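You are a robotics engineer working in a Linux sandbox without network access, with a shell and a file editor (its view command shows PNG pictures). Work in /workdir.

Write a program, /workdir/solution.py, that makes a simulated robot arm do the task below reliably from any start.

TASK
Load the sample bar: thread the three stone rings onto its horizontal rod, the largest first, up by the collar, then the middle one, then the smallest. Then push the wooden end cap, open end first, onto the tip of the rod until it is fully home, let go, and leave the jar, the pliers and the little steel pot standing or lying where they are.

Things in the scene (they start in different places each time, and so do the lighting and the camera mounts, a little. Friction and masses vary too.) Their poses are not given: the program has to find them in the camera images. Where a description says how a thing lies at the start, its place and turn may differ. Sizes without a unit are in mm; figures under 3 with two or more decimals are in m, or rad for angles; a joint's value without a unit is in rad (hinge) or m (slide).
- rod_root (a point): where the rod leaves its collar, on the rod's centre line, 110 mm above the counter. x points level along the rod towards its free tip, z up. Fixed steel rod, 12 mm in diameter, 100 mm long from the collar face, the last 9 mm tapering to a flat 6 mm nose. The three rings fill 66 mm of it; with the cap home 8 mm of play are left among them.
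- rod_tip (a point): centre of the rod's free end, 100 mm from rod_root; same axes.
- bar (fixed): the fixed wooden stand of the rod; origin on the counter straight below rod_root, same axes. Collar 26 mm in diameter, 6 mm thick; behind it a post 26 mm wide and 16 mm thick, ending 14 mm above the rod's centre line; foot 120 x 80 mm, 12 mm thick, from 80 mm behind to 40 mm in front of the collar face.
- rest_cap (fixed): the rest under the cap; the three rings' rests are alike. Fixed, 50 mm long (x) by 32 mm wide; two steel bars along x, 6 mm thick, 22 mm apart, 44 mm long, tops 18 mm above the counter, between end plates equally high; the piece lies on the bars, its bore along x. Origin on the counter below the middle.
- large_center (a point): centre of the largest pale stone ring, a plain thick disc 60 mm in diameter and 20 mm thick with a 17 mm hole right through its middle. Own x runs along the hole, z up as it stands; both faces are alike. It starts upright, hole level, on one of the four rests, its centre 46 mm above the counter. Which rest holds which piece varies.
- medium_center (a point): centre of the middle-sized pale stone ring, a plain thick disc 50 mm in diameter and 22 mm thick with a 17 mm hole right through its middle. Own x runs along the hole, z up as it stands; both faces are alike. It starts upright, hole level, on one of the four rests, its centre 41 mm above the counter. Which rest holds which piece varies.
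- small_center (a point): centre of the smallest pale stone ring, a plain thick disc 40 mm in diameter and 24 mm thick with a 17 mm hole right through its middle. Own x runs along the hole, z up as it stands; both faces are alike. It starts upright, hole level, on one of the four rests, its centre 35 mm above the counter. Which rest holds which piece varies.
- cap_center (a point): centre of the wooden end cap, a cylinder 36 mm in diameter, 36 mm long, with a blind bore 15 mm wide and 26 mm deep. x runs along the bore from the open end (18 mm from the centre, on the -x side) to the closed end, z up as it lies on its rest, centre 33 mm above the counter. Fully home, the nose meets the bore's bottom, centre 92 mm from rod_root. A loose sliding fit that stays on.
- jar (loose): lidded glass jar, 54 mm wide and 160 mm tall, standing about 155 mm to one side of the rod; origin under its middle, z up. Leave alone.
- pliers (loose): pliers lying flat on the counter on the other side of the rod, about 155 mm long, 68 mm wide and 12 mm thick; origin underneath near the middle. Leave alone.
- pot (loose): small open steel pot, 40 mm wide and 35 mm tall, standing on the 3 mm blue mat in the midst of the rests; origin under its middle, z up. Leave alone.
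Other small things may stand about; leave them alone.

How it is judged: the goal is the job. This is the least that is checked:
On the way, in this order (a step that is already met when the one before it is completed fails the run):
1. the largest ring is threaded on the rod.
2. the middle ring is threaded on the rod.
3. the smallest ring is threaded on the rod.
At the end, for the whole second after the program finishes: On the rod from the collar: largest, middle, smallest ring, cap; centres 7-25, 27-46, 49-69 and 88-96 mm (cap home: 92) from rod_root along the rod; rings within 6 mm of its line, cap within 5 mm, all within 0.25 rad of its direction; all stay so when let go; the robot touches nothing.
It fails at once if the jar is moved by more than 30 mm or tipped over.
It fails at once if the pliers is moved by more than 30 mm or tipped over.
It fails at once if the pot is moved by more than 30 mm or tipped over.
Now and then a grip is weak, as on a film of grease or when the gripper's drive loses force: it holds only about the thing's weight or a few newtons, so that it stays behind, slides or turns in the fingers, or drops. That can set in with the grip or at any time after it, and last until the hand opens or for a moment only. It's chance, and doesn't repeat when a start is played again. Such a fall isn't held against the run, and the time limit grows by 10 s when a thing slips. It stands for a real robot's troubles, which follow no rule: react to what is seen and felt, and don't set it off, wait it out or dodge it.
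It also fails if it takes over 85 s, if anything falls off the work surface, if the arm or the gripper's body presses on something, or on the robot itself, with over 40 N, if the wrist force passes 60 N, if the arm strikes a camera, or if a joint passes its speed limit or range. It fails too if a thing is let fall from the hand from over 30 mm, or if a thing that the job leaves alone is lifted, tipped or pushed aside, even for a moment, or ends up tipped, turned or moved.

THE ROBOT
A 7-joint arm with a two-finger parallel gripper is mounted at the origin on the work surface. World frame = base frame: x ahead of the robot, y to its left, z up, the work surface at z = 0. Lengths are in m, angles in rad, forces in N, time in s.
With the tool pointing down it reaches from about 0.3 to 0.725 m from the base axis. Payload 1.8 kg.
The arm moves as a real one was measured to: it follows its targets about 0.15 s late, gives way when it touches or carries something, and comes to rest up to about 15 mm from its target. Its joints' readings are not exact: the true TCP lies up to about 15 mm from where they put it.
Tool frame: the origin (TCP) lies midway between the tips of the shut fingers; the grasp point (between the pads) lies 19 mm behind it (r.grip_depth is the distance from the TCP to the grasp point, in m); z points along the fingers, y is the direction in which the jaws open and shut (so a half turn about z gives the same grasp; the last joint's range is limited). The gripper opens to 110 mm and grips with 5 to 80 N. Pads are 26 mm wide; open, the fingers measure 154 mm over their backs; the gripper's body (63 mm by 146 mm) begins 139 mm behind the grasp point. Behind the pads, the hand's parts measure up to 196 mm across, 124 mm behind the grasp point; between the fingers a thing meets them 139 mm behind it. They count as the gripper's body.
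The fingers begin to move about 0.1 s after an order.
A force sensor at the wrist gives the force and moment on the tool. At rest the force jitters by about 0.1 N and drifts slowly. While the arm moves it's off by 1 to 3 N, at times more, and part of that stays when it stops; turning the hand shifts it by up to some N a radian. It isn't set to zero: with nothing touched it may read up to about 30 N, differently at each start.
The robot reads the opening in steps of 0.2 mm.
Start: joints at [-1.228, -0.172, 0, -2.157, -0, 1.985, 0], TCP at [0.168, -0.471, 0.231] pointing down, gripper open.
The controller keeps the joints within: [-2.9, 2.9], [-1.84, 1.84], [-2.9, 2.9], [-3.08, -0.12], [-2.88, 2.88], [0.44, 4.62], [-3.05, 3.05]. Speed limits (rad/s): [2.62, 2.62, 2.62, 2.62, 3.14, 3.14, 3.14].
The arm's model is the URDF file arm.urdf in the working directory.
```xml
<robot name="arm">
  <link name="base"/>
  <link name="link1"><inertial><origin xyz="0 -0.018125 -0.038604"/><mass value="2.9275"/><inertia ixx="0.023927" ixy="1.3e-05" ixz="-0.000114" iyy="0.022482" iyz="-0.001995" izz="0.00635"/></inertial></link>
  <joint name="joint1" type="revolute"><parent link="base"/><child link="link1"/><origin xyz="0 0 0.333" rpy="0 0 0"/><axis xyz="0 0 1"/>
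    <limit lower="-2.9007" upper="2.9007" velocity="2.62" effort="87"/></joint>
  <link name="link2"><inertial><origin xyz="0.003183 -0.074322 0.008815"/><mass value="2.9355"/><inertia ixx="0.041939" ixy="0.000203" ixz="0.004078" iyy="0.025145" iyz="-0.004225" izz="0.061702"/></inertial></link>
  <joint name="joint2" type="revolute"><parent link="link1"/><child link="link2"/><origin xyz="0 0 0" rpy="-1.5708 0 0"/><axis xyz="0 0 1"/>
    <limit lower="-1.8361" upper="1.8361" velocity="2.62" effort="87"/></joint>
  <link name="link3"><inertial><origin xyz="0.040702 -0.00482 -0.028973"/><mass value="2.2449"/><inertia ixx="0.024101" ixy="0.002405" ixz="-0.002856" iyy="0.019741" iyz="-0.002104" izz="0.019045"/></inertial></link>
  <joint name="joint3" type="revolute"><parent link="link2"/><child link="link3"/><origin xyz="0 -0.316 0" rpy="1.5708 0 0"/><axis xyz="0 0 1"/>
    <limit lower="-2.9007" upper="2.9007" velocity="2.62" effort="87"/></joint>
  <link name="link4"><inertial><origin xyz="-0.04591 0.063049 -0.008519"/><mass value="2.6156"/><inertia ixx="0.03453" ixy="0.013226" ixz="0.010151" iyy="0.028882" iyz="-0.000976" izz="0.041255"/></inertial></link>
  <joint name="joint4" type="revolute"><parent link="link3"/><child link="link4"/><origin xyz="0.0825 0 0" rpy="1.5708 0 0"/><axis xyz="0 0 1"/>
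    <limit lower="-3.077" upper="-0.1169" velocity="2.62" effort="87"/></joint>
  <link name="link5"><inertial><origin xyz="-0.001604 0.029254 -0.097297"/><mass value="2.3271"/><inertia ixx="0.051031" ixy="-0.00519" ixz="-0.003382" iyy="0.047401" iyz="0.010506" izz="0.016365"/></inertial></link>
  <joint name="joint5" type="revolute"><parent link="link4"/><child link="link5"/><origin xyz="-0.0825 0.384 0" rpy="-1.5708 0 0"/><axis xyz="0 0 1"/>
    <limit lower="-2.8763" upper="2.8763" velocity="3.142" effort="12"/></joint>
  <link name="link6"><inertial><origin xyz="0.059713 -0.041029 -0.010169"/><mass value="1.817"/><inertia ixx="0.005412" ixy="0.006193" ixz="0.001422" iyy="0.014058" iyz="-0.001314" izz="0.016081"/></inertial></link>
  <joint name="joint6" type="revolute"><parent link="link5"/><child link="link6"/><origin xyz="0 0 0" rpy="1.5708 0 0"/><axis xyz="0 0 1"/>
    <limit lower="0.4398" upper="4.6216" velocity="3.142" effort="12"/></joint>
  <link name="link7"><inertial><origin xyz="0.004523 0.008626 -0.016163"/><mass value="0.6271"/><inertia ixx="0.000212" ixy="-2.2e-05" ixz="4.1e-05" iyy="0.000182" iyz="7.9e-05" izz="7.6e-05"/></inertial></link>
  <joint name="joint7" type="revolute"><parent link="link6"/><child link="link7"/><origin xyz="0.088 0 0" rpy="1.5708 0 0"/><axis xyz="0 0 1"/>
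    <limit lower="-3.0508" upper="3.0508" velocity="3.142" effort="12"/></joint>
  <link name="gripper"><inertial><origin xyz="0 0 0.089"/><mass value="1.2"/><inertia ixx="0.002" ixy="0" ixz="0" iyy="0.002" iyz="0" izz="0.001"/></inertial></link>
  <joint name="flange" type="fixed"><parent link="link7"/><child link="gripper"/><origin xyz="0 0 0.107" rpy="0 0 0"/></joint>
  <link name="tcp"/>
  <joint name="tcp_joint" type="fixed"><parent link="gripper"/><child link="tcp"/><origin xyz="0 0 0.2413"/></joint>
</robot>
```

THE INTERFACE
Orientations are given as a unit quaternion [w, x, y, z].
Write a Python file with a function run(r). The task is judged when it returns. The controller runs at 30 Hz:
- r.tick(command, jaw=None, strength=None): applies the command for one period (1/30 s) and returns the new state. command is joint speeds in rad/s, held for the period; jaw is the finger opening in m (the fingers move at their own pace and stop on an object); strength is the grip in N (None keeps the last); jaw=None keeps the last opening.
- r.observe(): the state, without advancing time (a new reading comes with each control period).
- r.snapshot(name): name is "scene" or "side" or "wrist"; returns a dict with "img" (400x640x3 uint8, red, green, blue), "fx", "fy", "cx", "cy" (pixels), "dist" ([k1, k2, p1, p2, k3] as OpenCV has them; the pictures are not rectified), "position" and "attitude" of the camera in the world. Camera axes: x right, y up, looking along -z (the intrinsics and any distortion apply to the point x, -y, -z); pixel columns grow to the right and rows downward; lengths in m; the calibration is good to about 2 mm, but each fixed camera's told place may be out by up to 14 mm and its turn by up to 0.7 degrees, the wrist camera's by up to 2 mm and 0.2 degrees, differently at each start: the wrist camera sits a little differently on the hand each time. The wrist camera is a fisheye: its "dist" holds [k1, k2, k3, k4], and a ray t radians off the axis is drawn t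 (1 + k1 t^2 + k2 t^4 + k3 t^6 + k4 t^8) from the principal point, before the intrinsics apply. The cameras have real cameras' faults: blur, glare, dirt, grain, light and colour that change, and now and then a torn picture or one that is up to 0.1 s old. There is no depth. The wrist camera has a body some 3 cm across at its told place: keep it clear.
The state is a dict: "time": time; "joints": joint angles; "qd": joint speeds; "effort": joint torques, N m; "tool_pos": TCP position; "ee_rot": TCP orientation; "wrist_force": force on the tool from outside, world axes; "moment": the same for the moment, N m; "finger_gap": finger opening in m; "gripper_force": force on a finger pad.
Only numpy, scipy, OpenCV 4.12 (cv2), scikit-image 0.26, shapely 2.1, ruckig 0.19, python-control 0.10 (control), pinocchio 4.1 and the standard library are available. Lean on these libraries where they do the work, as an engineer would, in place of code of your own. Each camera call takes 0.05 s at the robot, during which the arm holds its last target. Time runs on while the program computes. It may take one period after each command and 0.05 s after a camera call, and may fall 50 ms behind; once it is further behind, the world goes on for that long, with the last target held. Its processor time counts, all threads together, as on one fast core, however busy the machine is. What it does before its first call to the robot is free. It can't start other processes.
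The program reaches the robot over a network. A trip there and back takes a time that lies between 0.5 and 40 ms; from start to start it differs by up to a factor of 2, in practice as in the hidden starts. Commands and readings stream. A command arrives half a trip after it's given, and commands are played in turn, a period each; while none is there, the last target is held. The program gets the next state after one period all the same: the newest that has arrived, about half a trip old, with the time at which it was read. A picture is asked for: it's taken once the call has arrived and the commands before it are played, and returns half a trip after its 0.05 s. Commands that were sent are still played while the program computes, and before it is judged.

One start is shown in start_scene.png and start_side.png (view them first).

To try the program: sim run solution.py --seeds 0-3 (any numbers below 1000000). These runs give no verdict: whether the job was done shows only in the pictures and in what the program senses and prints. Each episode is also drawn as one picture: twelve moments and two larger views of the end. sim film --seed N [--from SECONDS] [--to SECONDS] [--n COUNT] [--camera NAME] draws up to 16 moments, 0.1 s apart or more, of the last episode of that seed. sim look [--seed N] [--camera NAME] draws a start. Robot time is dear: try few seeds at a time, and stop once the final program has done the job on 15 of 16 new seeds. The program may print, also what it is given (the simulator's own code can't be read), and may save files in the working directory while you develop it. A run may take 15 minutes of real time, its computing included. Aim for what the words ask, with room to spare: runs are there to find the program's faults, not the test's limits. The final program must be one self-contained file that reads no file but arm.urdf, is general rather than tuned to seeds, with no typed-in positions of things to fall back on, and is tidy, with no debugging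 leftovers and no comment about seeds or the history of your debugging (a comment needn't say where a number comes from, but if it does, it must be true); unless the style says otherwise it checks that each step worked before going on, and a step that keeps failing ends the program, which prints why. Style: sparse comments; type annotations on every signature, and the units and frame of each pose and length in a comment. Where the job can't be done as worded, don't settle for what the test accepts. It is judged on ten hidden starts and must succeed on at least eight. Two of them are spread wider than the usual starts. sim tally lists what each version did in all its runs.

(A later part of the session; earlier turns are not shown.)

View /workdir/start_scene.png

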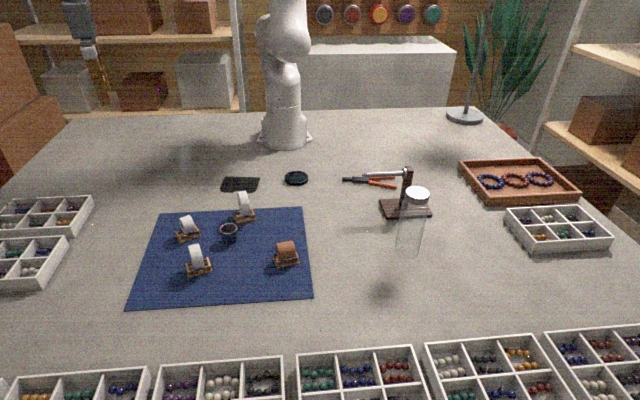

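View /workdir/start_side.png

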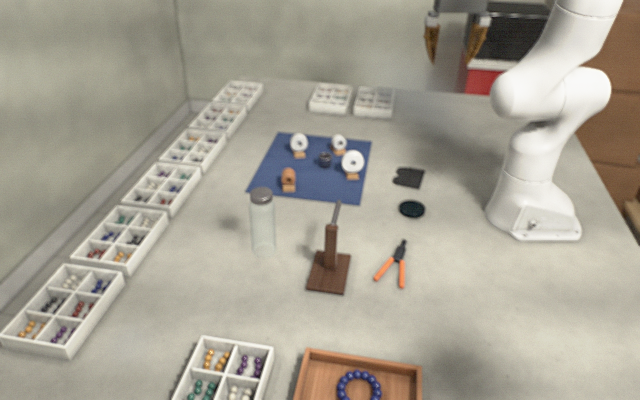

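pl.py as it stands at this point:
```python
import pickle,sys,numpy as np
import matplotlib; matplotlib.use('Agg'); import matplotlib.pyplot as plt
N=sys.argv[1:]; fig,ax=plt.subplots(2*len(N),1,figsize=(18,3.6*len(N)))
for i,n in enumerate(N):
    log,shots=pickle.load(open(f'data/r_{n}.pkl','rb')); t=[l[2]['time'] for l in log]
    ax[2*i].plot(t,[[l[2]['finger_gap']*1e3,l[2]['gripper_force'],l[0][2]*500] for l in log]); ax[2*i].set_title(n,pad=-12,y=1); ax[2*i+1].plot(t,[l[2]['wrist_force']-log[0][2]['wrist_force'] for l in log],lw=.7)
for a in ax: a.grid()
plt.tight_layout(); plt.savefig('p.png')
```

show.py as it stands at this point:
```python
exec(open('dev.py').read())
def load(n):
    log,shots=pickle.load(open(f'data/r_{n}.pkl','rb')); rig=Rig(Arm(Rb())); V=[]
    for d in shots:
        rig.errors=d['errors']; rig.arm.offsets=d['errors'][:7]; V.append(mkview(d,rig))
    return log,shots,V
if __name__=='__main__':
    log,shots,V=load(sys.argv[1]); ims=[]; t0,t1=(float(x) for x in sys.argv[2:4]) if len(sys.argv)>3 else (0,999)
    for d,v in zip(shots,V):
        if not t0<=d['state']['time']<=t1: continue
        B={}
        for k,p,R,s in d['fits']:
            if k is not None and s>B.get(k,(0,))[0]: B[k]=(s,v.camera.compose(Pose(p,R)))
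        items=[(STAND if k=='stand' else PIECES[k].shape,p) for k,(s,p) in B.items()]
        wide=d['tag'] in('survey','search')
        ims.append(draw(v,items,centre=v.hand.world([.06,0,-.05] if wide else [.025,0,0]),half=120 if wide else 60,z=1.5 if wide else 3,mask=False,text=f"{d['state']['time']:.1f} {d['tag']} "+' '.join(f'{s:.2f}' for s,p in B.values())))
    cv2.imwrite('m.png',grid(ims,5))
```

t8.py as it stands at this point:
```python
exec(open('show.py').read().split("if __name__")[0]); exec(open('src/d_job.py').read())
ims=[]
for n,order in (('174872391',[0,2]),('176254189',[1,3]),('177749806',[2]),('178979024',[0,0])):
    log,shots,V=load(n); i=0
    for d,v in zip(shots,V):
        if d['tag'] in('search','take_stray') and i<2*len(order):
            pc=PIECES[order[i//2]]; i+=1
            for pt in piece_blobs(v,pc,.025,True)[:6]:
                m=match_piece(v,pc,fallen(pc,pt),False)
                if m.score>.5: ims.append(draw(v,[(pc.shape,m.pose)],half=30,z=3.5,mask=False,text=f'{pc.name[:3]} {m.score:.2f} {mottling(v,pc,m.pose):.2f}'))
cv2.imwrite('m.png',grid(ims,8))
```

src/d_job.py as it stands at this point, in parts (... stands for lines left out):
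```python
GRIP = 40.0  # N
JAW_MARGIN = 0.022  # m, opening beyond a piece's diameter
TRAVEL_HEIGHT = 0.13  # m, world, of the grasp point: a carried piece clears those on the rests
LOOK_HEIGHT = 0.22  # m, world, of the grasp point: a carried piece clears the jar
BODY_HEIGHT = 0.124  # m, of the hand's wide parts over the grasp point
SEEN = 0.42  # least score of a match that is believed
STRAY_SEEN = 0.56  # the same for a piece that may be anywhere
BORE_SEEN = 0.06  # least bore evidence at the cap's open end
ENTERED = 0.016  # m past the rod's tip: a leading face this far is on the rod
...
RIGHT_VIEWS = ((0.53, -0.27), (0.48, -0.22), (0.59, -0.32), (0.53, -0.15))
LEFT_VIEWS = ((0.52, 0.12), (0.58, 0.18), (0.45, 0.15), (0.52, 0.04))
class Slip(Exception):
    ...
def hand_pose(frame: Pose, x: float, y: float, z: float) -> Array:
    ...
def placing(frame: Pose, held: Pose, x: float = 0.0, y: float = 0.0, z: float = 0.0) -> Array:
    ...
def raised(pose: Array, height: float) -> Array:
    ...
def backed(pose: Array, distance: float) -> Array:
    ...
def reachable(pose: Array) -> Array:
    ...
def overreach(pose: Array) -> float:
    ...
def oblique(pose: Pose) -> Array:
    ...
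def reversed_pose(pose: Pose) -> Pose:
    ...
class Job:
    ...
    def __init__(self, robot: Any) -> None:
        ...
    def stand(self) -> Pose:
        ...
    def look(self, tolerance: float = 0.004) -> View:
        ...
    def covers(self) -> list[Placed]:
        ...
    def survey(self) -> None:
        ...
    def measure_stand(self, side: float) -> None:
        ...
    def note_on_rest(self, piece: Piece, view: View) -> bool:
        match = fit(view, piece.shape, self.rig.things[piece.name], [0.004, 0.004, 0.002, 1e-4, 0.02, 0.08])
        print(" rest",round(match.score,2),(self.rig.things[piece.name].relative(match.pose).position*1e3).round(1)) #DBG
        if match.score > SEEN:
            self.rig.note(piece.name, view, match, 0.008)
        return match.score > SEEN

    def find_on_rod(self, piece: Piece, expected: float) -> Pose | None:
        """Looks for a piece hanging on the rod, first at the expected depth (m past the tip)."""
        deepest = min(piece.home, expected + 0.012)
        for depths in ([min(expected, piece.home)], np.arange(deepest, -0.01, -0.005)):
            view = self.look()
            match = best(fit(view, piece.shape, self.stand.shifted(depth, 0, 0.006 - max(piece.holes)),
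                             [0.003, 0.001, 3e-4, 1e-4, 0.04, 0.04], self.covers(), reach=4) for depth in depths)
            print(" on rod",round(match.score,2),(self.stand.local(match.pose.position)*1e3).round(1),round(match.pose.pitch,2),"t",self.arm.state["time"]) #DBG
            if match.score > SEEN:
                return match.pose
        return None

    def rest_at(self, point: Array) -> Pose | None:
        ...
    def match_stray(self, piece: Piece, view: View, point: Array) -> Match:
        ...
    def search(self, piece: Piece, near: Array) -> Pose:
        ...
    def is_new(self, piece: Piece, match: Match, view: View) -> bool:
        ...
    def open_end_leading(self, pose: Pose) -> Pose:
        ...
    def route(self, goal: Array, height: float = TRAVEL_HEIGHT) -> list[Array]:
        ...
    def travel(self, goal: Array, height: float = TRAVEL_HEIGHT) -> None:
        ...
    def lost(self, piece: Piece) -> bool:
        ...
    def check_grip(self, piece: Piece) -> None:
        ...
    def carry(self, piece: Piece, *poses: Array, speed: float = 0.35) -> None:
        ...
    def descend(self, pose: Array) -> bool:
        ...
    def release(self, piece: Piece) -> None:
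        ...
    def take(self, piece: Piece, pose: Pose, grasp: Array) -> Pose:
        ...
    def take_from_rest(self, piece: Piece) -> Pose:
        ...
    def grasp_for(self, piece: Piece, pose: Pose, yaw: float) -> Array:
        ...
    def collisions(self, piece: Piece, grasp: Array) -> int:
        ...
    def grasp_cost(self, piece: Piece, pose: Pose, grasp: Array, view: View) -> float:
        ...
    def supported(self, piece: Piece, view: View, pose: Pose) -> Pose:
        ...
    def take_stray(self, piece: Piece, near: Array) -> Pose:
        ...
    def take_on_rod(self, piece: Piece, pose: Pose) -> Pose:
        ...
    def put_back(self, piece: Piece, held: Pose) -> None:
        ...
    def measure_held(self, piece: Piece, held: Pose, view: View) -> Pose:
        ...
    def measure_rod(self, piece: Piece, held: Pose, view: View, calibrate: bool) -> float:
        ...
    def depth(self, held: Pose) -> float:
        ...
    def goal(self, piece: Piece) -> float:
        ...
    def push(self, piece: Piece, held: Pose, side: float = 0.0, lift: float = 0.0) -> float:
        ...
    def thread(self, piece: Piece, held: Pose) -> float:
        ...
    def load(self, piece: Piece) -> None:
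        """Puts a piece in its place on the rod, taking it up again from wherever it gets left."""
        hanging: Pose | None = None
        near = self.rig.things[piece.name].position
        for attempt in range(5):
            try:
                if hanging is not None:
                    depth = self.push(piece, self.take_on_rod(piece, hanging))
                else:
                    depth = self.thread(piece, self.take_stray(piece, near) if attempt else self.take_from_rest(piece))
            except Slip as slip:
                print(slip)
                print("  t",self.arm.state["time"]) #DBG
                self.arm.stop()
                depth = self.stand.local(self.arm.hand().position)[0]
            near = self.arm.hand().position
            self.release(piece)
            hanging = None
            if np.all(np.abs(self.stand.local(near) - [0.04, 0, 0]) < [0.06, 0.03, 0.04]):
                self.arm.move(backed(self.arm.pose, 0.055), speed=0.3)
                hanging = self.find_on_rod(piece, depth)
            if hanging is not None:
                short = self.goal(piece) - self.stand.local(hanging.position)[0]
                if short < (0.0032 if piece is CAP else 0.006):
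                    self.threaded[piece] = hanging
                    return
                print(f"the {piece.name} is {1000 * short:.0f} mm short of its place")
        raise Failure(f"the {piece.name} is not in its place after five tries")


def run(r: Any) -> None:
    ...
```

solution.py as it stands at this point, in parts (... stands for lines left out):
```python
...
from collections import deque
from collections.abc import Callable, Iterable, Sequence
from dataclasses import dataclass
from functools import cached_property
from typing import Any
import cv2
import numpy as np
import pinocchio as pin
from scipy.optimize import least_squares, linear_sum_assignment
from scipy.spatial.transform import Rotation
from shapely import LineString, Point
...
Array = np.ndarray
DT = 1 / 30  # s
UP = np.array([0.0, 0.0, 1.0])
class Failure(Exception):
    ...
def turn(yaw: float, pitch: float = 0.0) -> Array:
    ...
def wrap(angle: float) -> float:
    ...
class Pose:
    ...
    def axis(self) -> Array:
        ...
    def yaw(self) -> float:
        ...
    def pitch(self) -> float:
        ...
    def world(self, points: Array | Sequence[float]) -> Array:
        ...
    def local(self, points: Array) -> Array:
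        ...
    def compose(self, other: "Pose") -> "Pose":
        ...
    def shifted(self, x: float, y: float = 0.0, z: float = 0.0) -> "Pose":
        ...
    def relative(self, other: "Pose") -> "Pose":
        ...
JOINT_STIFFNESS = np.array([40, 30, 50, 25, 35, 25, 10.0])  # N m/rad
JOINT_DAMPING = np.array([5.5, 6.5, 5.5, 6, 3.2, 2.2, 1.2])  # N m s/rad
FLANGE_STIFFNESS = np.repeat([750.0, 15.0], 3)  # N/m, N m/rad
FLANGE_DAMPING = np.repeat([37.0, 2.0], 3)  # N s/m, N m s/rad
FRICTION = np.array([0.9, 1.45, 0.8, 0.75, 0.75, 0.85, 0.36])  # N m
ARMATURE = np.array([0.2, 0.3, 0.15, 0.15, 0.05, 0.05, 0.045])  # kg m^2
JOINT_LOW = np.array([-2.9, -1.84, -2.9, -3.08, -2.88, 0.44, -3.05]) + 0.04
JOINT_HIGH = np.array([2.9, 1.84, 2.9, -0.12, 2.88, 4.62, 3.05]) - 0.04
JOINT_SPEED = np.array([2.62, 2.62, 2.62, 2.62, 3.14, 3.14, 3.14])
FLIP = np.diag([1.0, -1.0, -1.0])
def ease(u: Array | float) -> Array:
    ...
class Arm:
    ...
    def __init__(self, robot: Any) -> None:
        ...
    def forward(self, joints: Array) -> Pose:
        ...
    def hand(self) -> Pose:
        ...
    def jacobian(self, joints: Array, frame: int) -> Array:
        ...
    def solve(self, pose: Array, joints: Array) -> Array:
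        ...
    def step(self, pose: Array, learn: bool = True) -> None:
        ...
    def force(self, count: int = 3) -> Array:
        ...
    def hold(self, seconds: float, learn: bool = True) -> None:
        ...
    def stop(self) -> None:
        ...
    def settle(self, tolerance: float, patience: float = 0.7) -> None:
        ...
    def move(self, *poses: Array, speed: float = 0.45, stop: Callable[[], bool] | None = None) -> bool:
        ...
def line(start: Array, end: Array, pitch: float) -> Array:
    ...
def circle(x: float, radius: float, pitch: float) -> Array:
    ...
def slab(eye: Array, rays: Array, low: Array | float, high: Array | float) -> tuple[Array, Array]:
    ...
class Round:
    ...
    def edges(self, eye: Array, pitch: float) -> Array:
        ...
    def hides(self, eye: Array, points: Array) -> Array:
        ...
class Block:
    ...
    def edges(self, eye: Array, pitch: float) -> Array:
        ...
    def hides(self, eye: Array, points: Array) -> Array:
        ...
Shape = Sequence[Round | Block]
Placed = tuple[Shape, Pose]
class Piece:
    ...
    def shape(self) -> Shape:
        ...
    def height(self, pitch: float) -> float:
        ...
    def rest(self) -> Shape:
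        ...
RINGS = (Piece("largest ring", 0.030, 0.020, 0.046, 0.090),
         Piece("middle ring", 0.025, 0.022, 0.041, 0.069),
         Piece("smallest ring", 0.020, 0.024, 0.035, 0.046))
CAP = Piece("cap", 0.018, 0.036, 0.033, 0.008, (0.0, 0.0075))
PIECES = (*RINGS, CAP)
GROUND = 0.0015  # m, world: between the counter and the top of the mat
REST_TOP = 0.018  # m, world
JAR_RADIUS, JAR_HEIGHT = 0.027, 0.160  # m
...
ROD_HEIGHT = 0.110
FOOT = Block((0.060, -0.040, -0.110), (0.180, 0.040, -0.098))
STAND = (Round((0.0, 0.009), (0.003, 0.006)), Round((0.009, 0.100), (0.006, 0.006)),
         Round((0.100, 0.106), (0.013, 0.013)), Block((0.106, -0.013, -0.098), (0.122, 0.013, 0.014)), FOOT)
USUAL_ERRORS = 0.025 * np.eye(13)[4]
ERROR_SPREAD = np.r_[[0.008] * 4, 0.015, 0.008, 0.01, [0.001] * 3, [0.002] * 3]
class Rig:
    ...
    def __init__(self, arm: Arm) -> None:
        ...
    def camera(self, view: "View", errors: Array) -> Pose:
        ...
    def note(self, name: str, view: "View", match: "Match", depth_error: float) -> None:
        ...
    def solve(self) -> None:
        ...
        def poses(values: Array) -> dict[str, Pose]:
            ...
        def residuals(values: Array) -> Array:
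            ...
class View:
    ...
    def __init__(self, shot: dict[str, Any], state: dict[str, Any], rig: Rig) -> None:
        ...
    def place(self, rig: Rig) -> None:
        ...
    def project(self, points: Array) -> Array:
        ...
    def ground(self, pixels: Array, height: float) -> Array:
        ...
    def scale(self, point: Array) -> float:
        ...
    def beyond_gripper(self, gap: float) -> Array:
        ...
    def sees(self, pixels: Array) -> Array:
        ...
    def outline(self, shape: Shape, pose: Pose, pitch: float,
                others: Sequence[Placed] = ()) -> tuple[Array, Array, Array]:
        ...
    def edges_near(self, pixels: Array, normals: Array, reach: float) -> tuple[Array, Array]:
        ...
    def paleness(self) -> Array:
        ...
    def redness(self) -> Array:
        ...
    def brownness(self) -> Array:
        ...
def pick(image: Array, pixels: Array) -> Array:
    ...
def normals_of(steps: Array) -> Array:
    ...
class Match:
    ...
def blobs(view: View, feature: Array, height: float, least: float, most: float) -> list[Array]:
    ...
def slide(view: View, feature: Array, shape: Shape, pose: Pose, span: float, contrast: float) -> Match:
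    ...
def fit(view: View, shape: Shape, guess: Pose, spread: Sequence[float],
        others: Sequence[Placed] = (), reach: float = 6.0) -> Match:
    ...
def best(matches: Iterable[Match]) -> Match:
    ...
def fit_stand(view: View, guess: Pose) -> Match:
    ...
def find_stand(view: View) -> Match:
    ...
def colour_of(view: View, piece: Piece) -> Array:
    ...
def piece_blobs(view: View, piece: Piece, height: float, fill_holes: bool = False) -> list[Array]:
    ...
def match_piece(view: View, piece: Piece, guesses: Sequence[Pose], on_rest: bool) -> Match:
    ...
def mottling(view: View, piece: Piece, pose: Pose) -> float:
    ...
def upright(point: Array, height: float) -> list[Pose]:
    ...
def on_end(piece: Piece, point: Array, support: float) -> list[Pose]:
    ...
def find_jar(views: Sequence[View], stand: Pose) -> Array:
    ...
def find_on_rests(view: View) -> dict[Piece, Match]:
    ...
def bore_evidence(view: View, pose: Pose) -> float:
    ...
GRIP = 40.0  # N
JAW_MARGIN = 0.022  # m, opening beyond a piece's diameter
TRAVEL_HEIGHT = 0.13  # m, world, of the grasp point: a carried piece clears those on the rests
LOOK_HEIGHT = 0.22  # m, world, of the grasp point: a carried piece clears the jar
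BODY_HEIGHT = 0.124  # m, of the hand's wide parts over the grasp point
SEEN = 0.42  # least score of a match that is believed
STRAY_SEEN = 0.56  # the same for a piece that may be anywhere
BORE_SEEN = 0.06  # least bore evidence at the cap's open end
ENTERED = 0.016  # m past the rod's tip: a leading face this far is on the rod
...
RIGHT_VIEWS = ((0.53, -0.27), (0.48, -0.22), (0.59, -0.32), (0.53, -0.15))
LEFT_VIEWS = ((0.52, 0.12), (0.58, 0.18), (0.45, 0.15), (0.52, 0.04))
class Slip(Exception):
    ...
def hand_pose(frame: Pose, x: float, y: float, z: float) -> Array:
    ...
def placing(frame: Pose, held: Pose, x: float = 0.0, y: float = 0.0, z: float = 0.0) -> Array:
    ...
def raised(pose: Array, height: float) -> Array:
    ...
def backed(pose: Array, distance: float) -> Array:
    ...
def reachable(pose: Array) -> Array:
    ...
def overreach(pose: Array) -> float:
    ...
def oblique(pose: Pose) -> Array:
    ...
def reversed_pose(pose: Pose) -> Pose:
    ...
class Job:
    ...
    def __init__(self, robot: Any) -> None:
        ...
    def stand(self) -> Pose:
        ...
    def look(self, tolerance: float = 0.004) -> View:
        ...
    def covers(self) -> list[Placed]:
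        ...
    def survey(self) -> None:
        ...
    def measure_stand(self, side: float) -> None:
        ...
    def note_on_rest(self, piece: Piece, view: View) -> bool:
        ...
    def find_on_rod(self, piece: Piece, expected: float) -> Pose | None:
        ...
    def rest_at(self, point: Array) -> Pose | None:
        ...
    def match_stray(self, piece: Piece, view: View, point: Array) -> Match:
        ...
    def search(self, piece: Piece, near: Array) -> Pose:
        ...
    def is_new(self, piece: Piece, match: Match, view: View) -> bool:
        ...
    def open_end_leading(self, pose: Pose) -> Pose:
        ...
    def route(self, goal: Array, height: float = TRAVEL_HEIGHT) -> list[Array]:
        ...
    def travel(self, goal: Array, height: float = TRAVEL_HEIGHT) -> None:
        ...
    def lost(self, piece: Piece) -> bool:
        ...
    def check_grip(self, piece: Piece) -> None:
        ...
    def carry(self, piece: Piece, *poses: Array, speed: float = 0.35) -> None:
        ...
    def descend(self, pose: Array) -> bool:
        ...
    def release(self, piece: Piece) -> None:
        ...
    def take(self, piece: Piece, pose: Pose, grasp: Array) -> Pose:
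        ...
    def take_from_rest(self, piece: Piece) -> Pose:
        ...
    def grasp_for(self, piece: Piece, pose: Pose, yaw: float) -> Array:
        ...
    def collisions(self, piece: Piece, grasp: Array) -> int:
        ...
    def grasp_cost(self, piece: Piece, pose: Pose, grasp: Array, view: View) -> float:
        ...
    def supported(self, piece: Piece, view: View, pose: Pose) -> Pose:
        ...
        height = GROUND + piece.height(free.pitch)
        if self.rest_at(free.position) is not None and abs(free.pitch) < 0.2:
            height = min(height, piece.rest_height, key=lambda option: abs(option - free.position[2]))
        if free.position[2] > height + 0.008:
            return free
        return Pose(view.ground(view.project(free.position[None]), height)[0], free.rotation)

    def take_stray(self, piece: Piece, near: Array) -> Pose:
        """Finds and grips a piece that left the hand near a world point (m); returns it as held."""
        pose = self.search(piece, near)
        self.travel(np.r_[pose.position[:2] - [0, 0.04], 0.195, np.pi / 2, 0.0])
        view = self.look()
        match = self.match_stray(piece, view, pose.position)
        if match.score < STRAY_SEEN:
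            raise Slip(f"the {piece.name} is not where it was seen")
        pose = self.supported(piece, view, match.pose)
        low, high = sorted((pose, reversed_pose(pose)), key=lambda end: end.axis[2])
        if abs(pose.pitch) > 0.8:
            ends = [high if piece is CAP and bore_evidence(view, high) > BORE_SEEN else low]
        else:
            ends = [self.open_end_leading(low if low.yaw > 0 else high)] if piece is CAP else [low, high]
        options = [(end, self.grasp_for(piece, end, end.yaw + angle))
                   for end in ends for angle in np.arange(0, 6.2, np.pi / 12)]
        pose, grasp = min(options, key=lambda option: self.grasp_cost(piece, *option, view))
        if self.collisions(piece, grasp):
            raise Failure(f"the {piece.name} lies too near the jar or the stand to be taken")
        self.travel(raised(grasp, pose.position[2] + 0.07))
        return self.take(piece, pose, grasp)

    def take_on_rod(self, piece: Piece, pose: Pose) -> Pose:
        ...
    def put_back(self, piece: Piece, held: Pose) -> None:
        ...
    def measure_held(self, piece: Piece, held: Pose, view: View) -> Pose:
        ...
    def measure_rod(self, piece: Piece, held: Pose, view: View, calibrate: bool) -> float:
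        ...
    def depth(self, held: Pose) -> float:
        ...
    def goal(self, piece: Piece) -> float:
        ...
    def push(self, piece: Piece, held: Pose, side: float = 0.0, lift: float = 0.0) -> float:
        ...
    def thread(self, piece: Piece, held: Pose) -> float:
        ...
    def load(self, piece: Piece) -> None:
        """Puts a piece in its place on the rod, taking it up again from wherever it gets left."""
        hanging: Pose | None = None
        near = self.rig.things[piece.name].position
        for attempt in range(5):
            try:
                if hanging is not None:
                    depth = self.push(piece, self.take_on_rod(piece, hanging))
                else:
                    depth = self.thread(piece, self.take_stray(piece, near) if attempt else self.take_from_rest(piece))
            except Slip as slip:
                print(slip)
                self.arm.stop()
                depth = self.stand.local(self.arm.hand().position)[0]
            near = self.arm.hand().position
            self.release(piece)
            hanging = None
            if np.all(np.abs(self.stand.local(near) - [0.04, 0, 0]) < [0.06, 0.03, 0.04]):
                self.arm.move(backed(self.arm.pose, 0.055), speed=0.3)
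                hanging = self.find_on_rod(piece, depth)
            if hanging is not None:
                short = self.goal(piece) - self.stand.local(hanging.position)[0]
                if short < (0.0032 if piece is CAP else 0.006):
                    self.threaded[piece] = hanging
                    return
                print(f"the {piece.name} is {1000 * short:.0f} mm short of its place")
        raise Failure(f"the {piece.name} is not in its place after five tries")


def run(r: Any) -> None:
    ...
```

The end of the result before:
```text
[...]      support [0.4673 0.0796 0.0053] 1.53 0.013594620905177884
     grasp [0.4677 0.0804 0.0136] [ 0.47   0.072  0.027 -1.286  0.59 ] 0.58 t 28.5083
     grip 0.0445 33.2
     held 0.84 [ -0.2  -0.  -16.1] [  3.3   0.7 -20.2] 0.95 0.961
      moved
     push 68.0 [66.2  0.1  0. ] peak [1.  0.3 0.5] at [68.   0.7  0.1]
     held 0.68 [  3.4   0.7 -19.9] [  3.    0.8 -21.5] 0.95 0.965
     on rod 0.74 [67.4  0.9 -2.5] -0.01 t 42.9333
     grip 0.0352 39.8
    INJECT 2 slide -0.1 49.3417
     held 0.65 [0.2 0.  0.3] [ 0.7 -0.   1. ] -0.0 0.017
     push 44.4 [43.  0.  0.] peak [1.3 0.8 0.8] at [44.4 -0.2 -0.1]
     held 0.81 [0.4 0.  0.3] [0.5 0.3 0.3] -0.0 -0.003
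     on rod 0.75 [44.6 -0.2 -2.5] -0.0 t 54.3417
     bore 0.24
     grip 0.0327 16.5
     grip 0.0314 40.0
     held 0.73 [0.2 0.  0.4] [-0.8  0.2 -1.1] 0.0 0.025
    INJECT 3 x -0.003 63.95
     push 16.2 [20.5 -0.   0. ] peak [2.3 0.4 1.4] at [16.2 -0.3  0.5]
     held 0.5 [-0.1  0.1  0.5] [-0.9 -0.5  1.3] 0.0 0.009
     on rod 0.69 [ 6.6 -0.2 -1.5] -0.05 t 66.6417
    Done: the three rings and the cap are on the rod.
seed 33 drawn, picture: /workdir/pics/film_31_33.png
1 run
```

```bash
cd /workdir; python3 - <<'E'
exec(open('show.py').read().split("if __name__")[0])
log,shots,V=load('186809161')
I=[(d,v) for d,v in zip(shots,V) if d['tag'] in('search','take_stray')]
cv2.imwrite('m.png',grid([np.ascontiguousarray(v.raw[...,::-1]) for d,v in [I[0],I[1],I[6],I[-1]]],2))
E
python3 pl.py 186809161 188301771
```

View /workdir/m.png

View /workdir/pics/film_30_32.png

View /workdir/p.png

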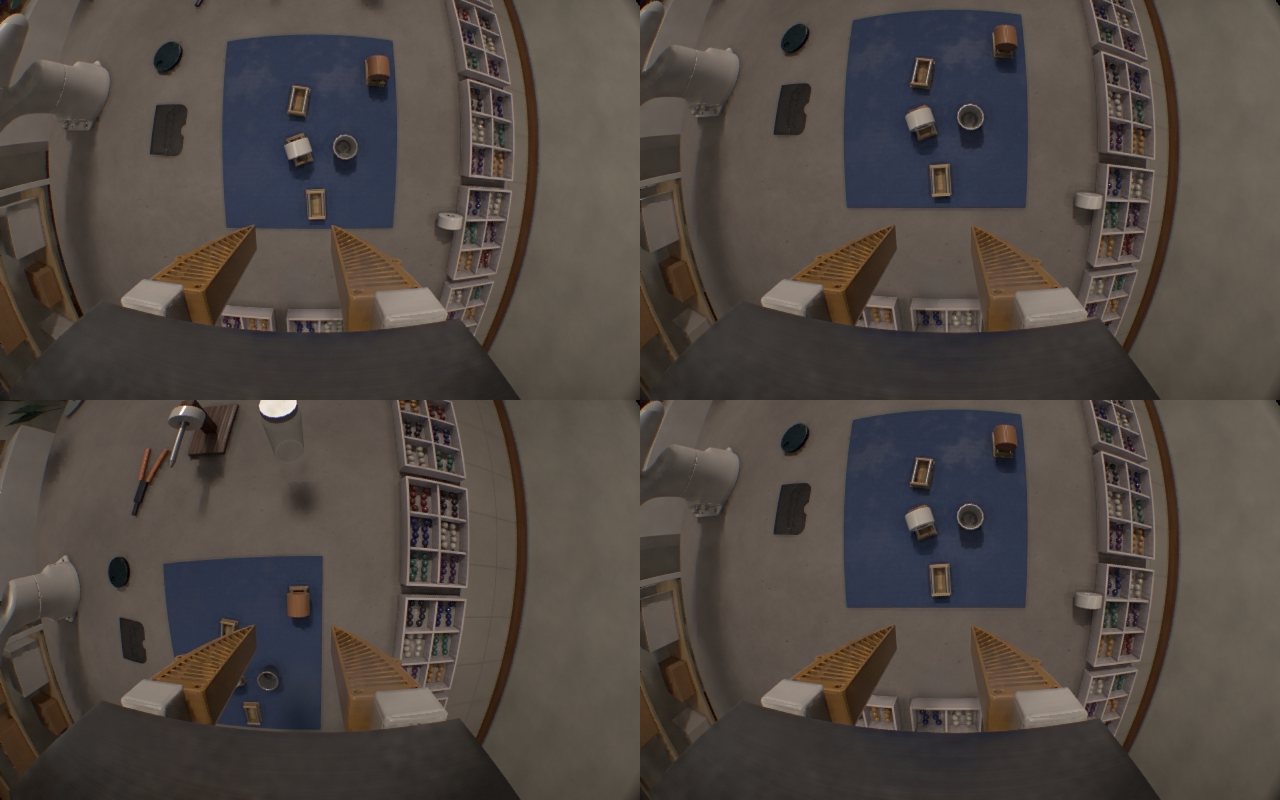

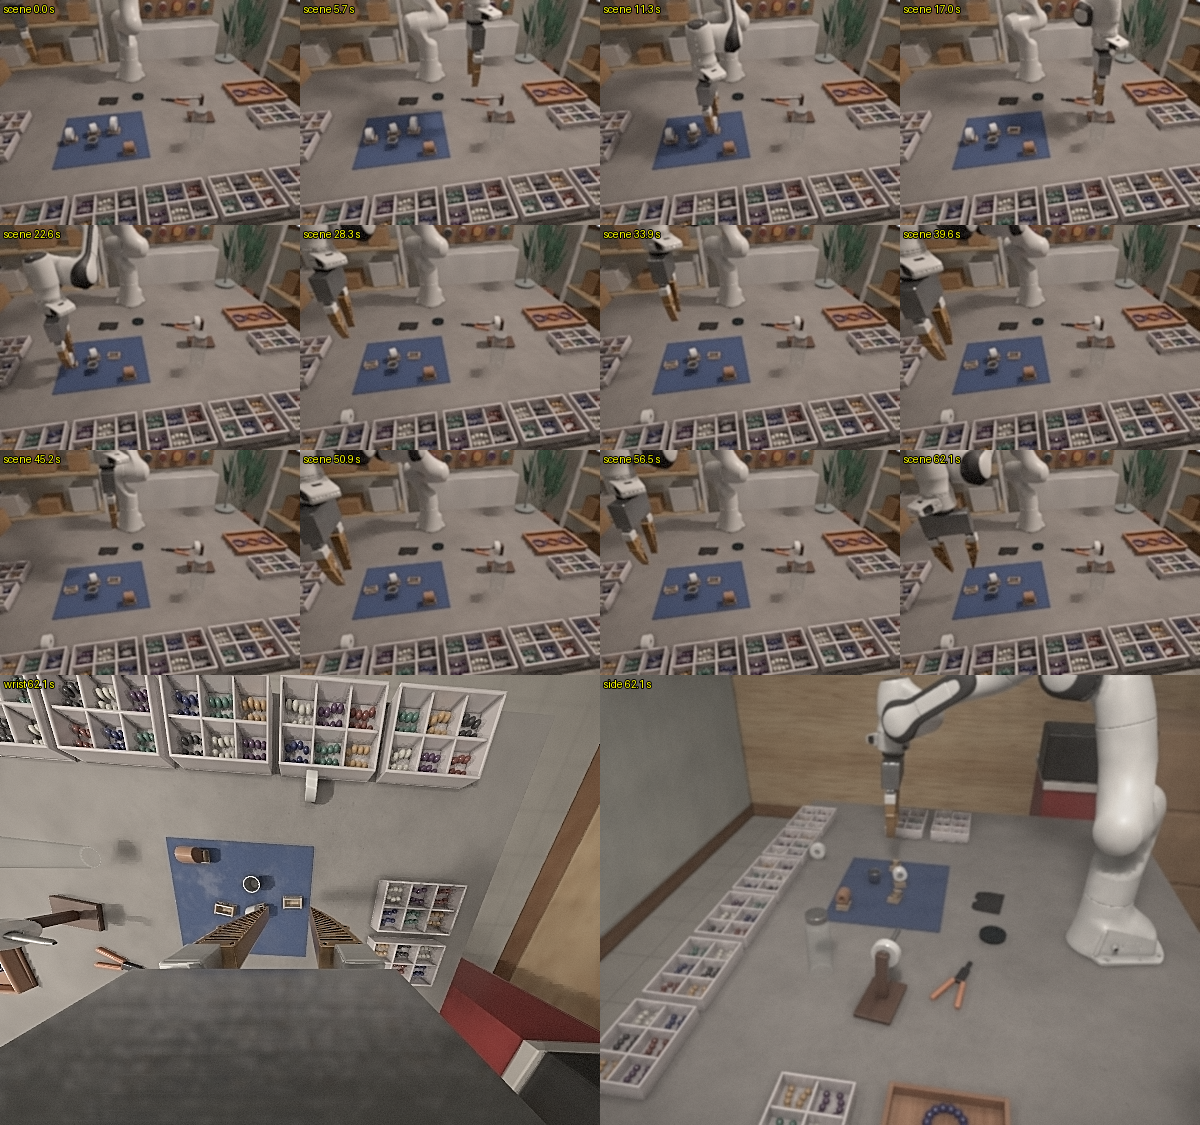

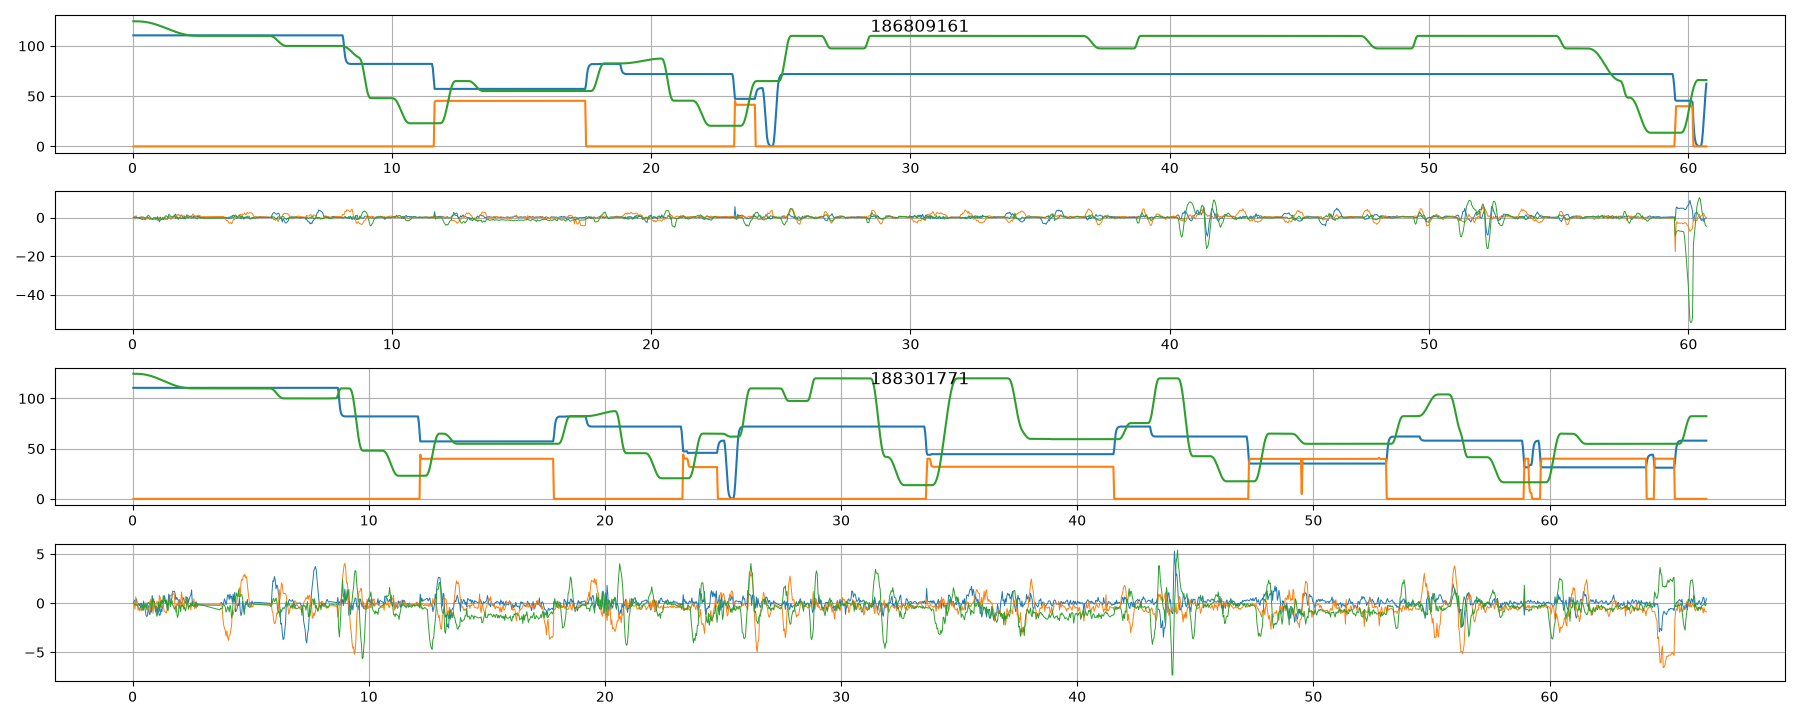

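```bash
cd /workdir; cat > t9.py <<'E'
exec(open('show.py').read().split("if __name__")[0]); exec(open('src/d_job.py').read().replace('#DBG',''))
ims=[]
for n in ('174872391','176254189','177749806','178979024','183522201','185054469','186809161','188301771')+tuple(sys.argv[1:]):
    log,shots,V=load(n); job=Job(Rb()); job.first_views=V[:4]; c=0
    for d,v in zip(shots,V):
        job.rig.things={k:Pose(*p) for k,p in d['things'].items()}
        if d['tag']=='find_on_rod':
            k,p,R,s=max(d['fits'],key=lambda f:f[3])
            if s>.42: job.threaded[PIECES[k]]=v.camera.compose(Pose(p,R))
        if d['tag'] in('search','take_stray') and c<5:
            c+=1; pc=PIECES[d['fits'][0][0]]
            for pt in piece_blobs(v,pc,.025,True)[:8]:
                if any(np.linalg.norm((pt-job.rig.things[o.name].position)[:2])<.03 for o in PIECES[PIECES.index(pc)+1:]): continue
                m=job.match_stray(pc,v,pt)
                if m.score>.55: ims.append(draw(v,[(pc.shape,m.pose)],half=25,z=3.5,mask=False,text=f'{pc.name[:3]} {m.score:.2f} {mottling(v,pc,m.pose):.2f} {"NEW" if job.is_new(pc,m,v) else "old"}'))
cv2.imwrite('m.png',grid(ims,10))
E
python3 t9.py
```

View /workdir/m.png

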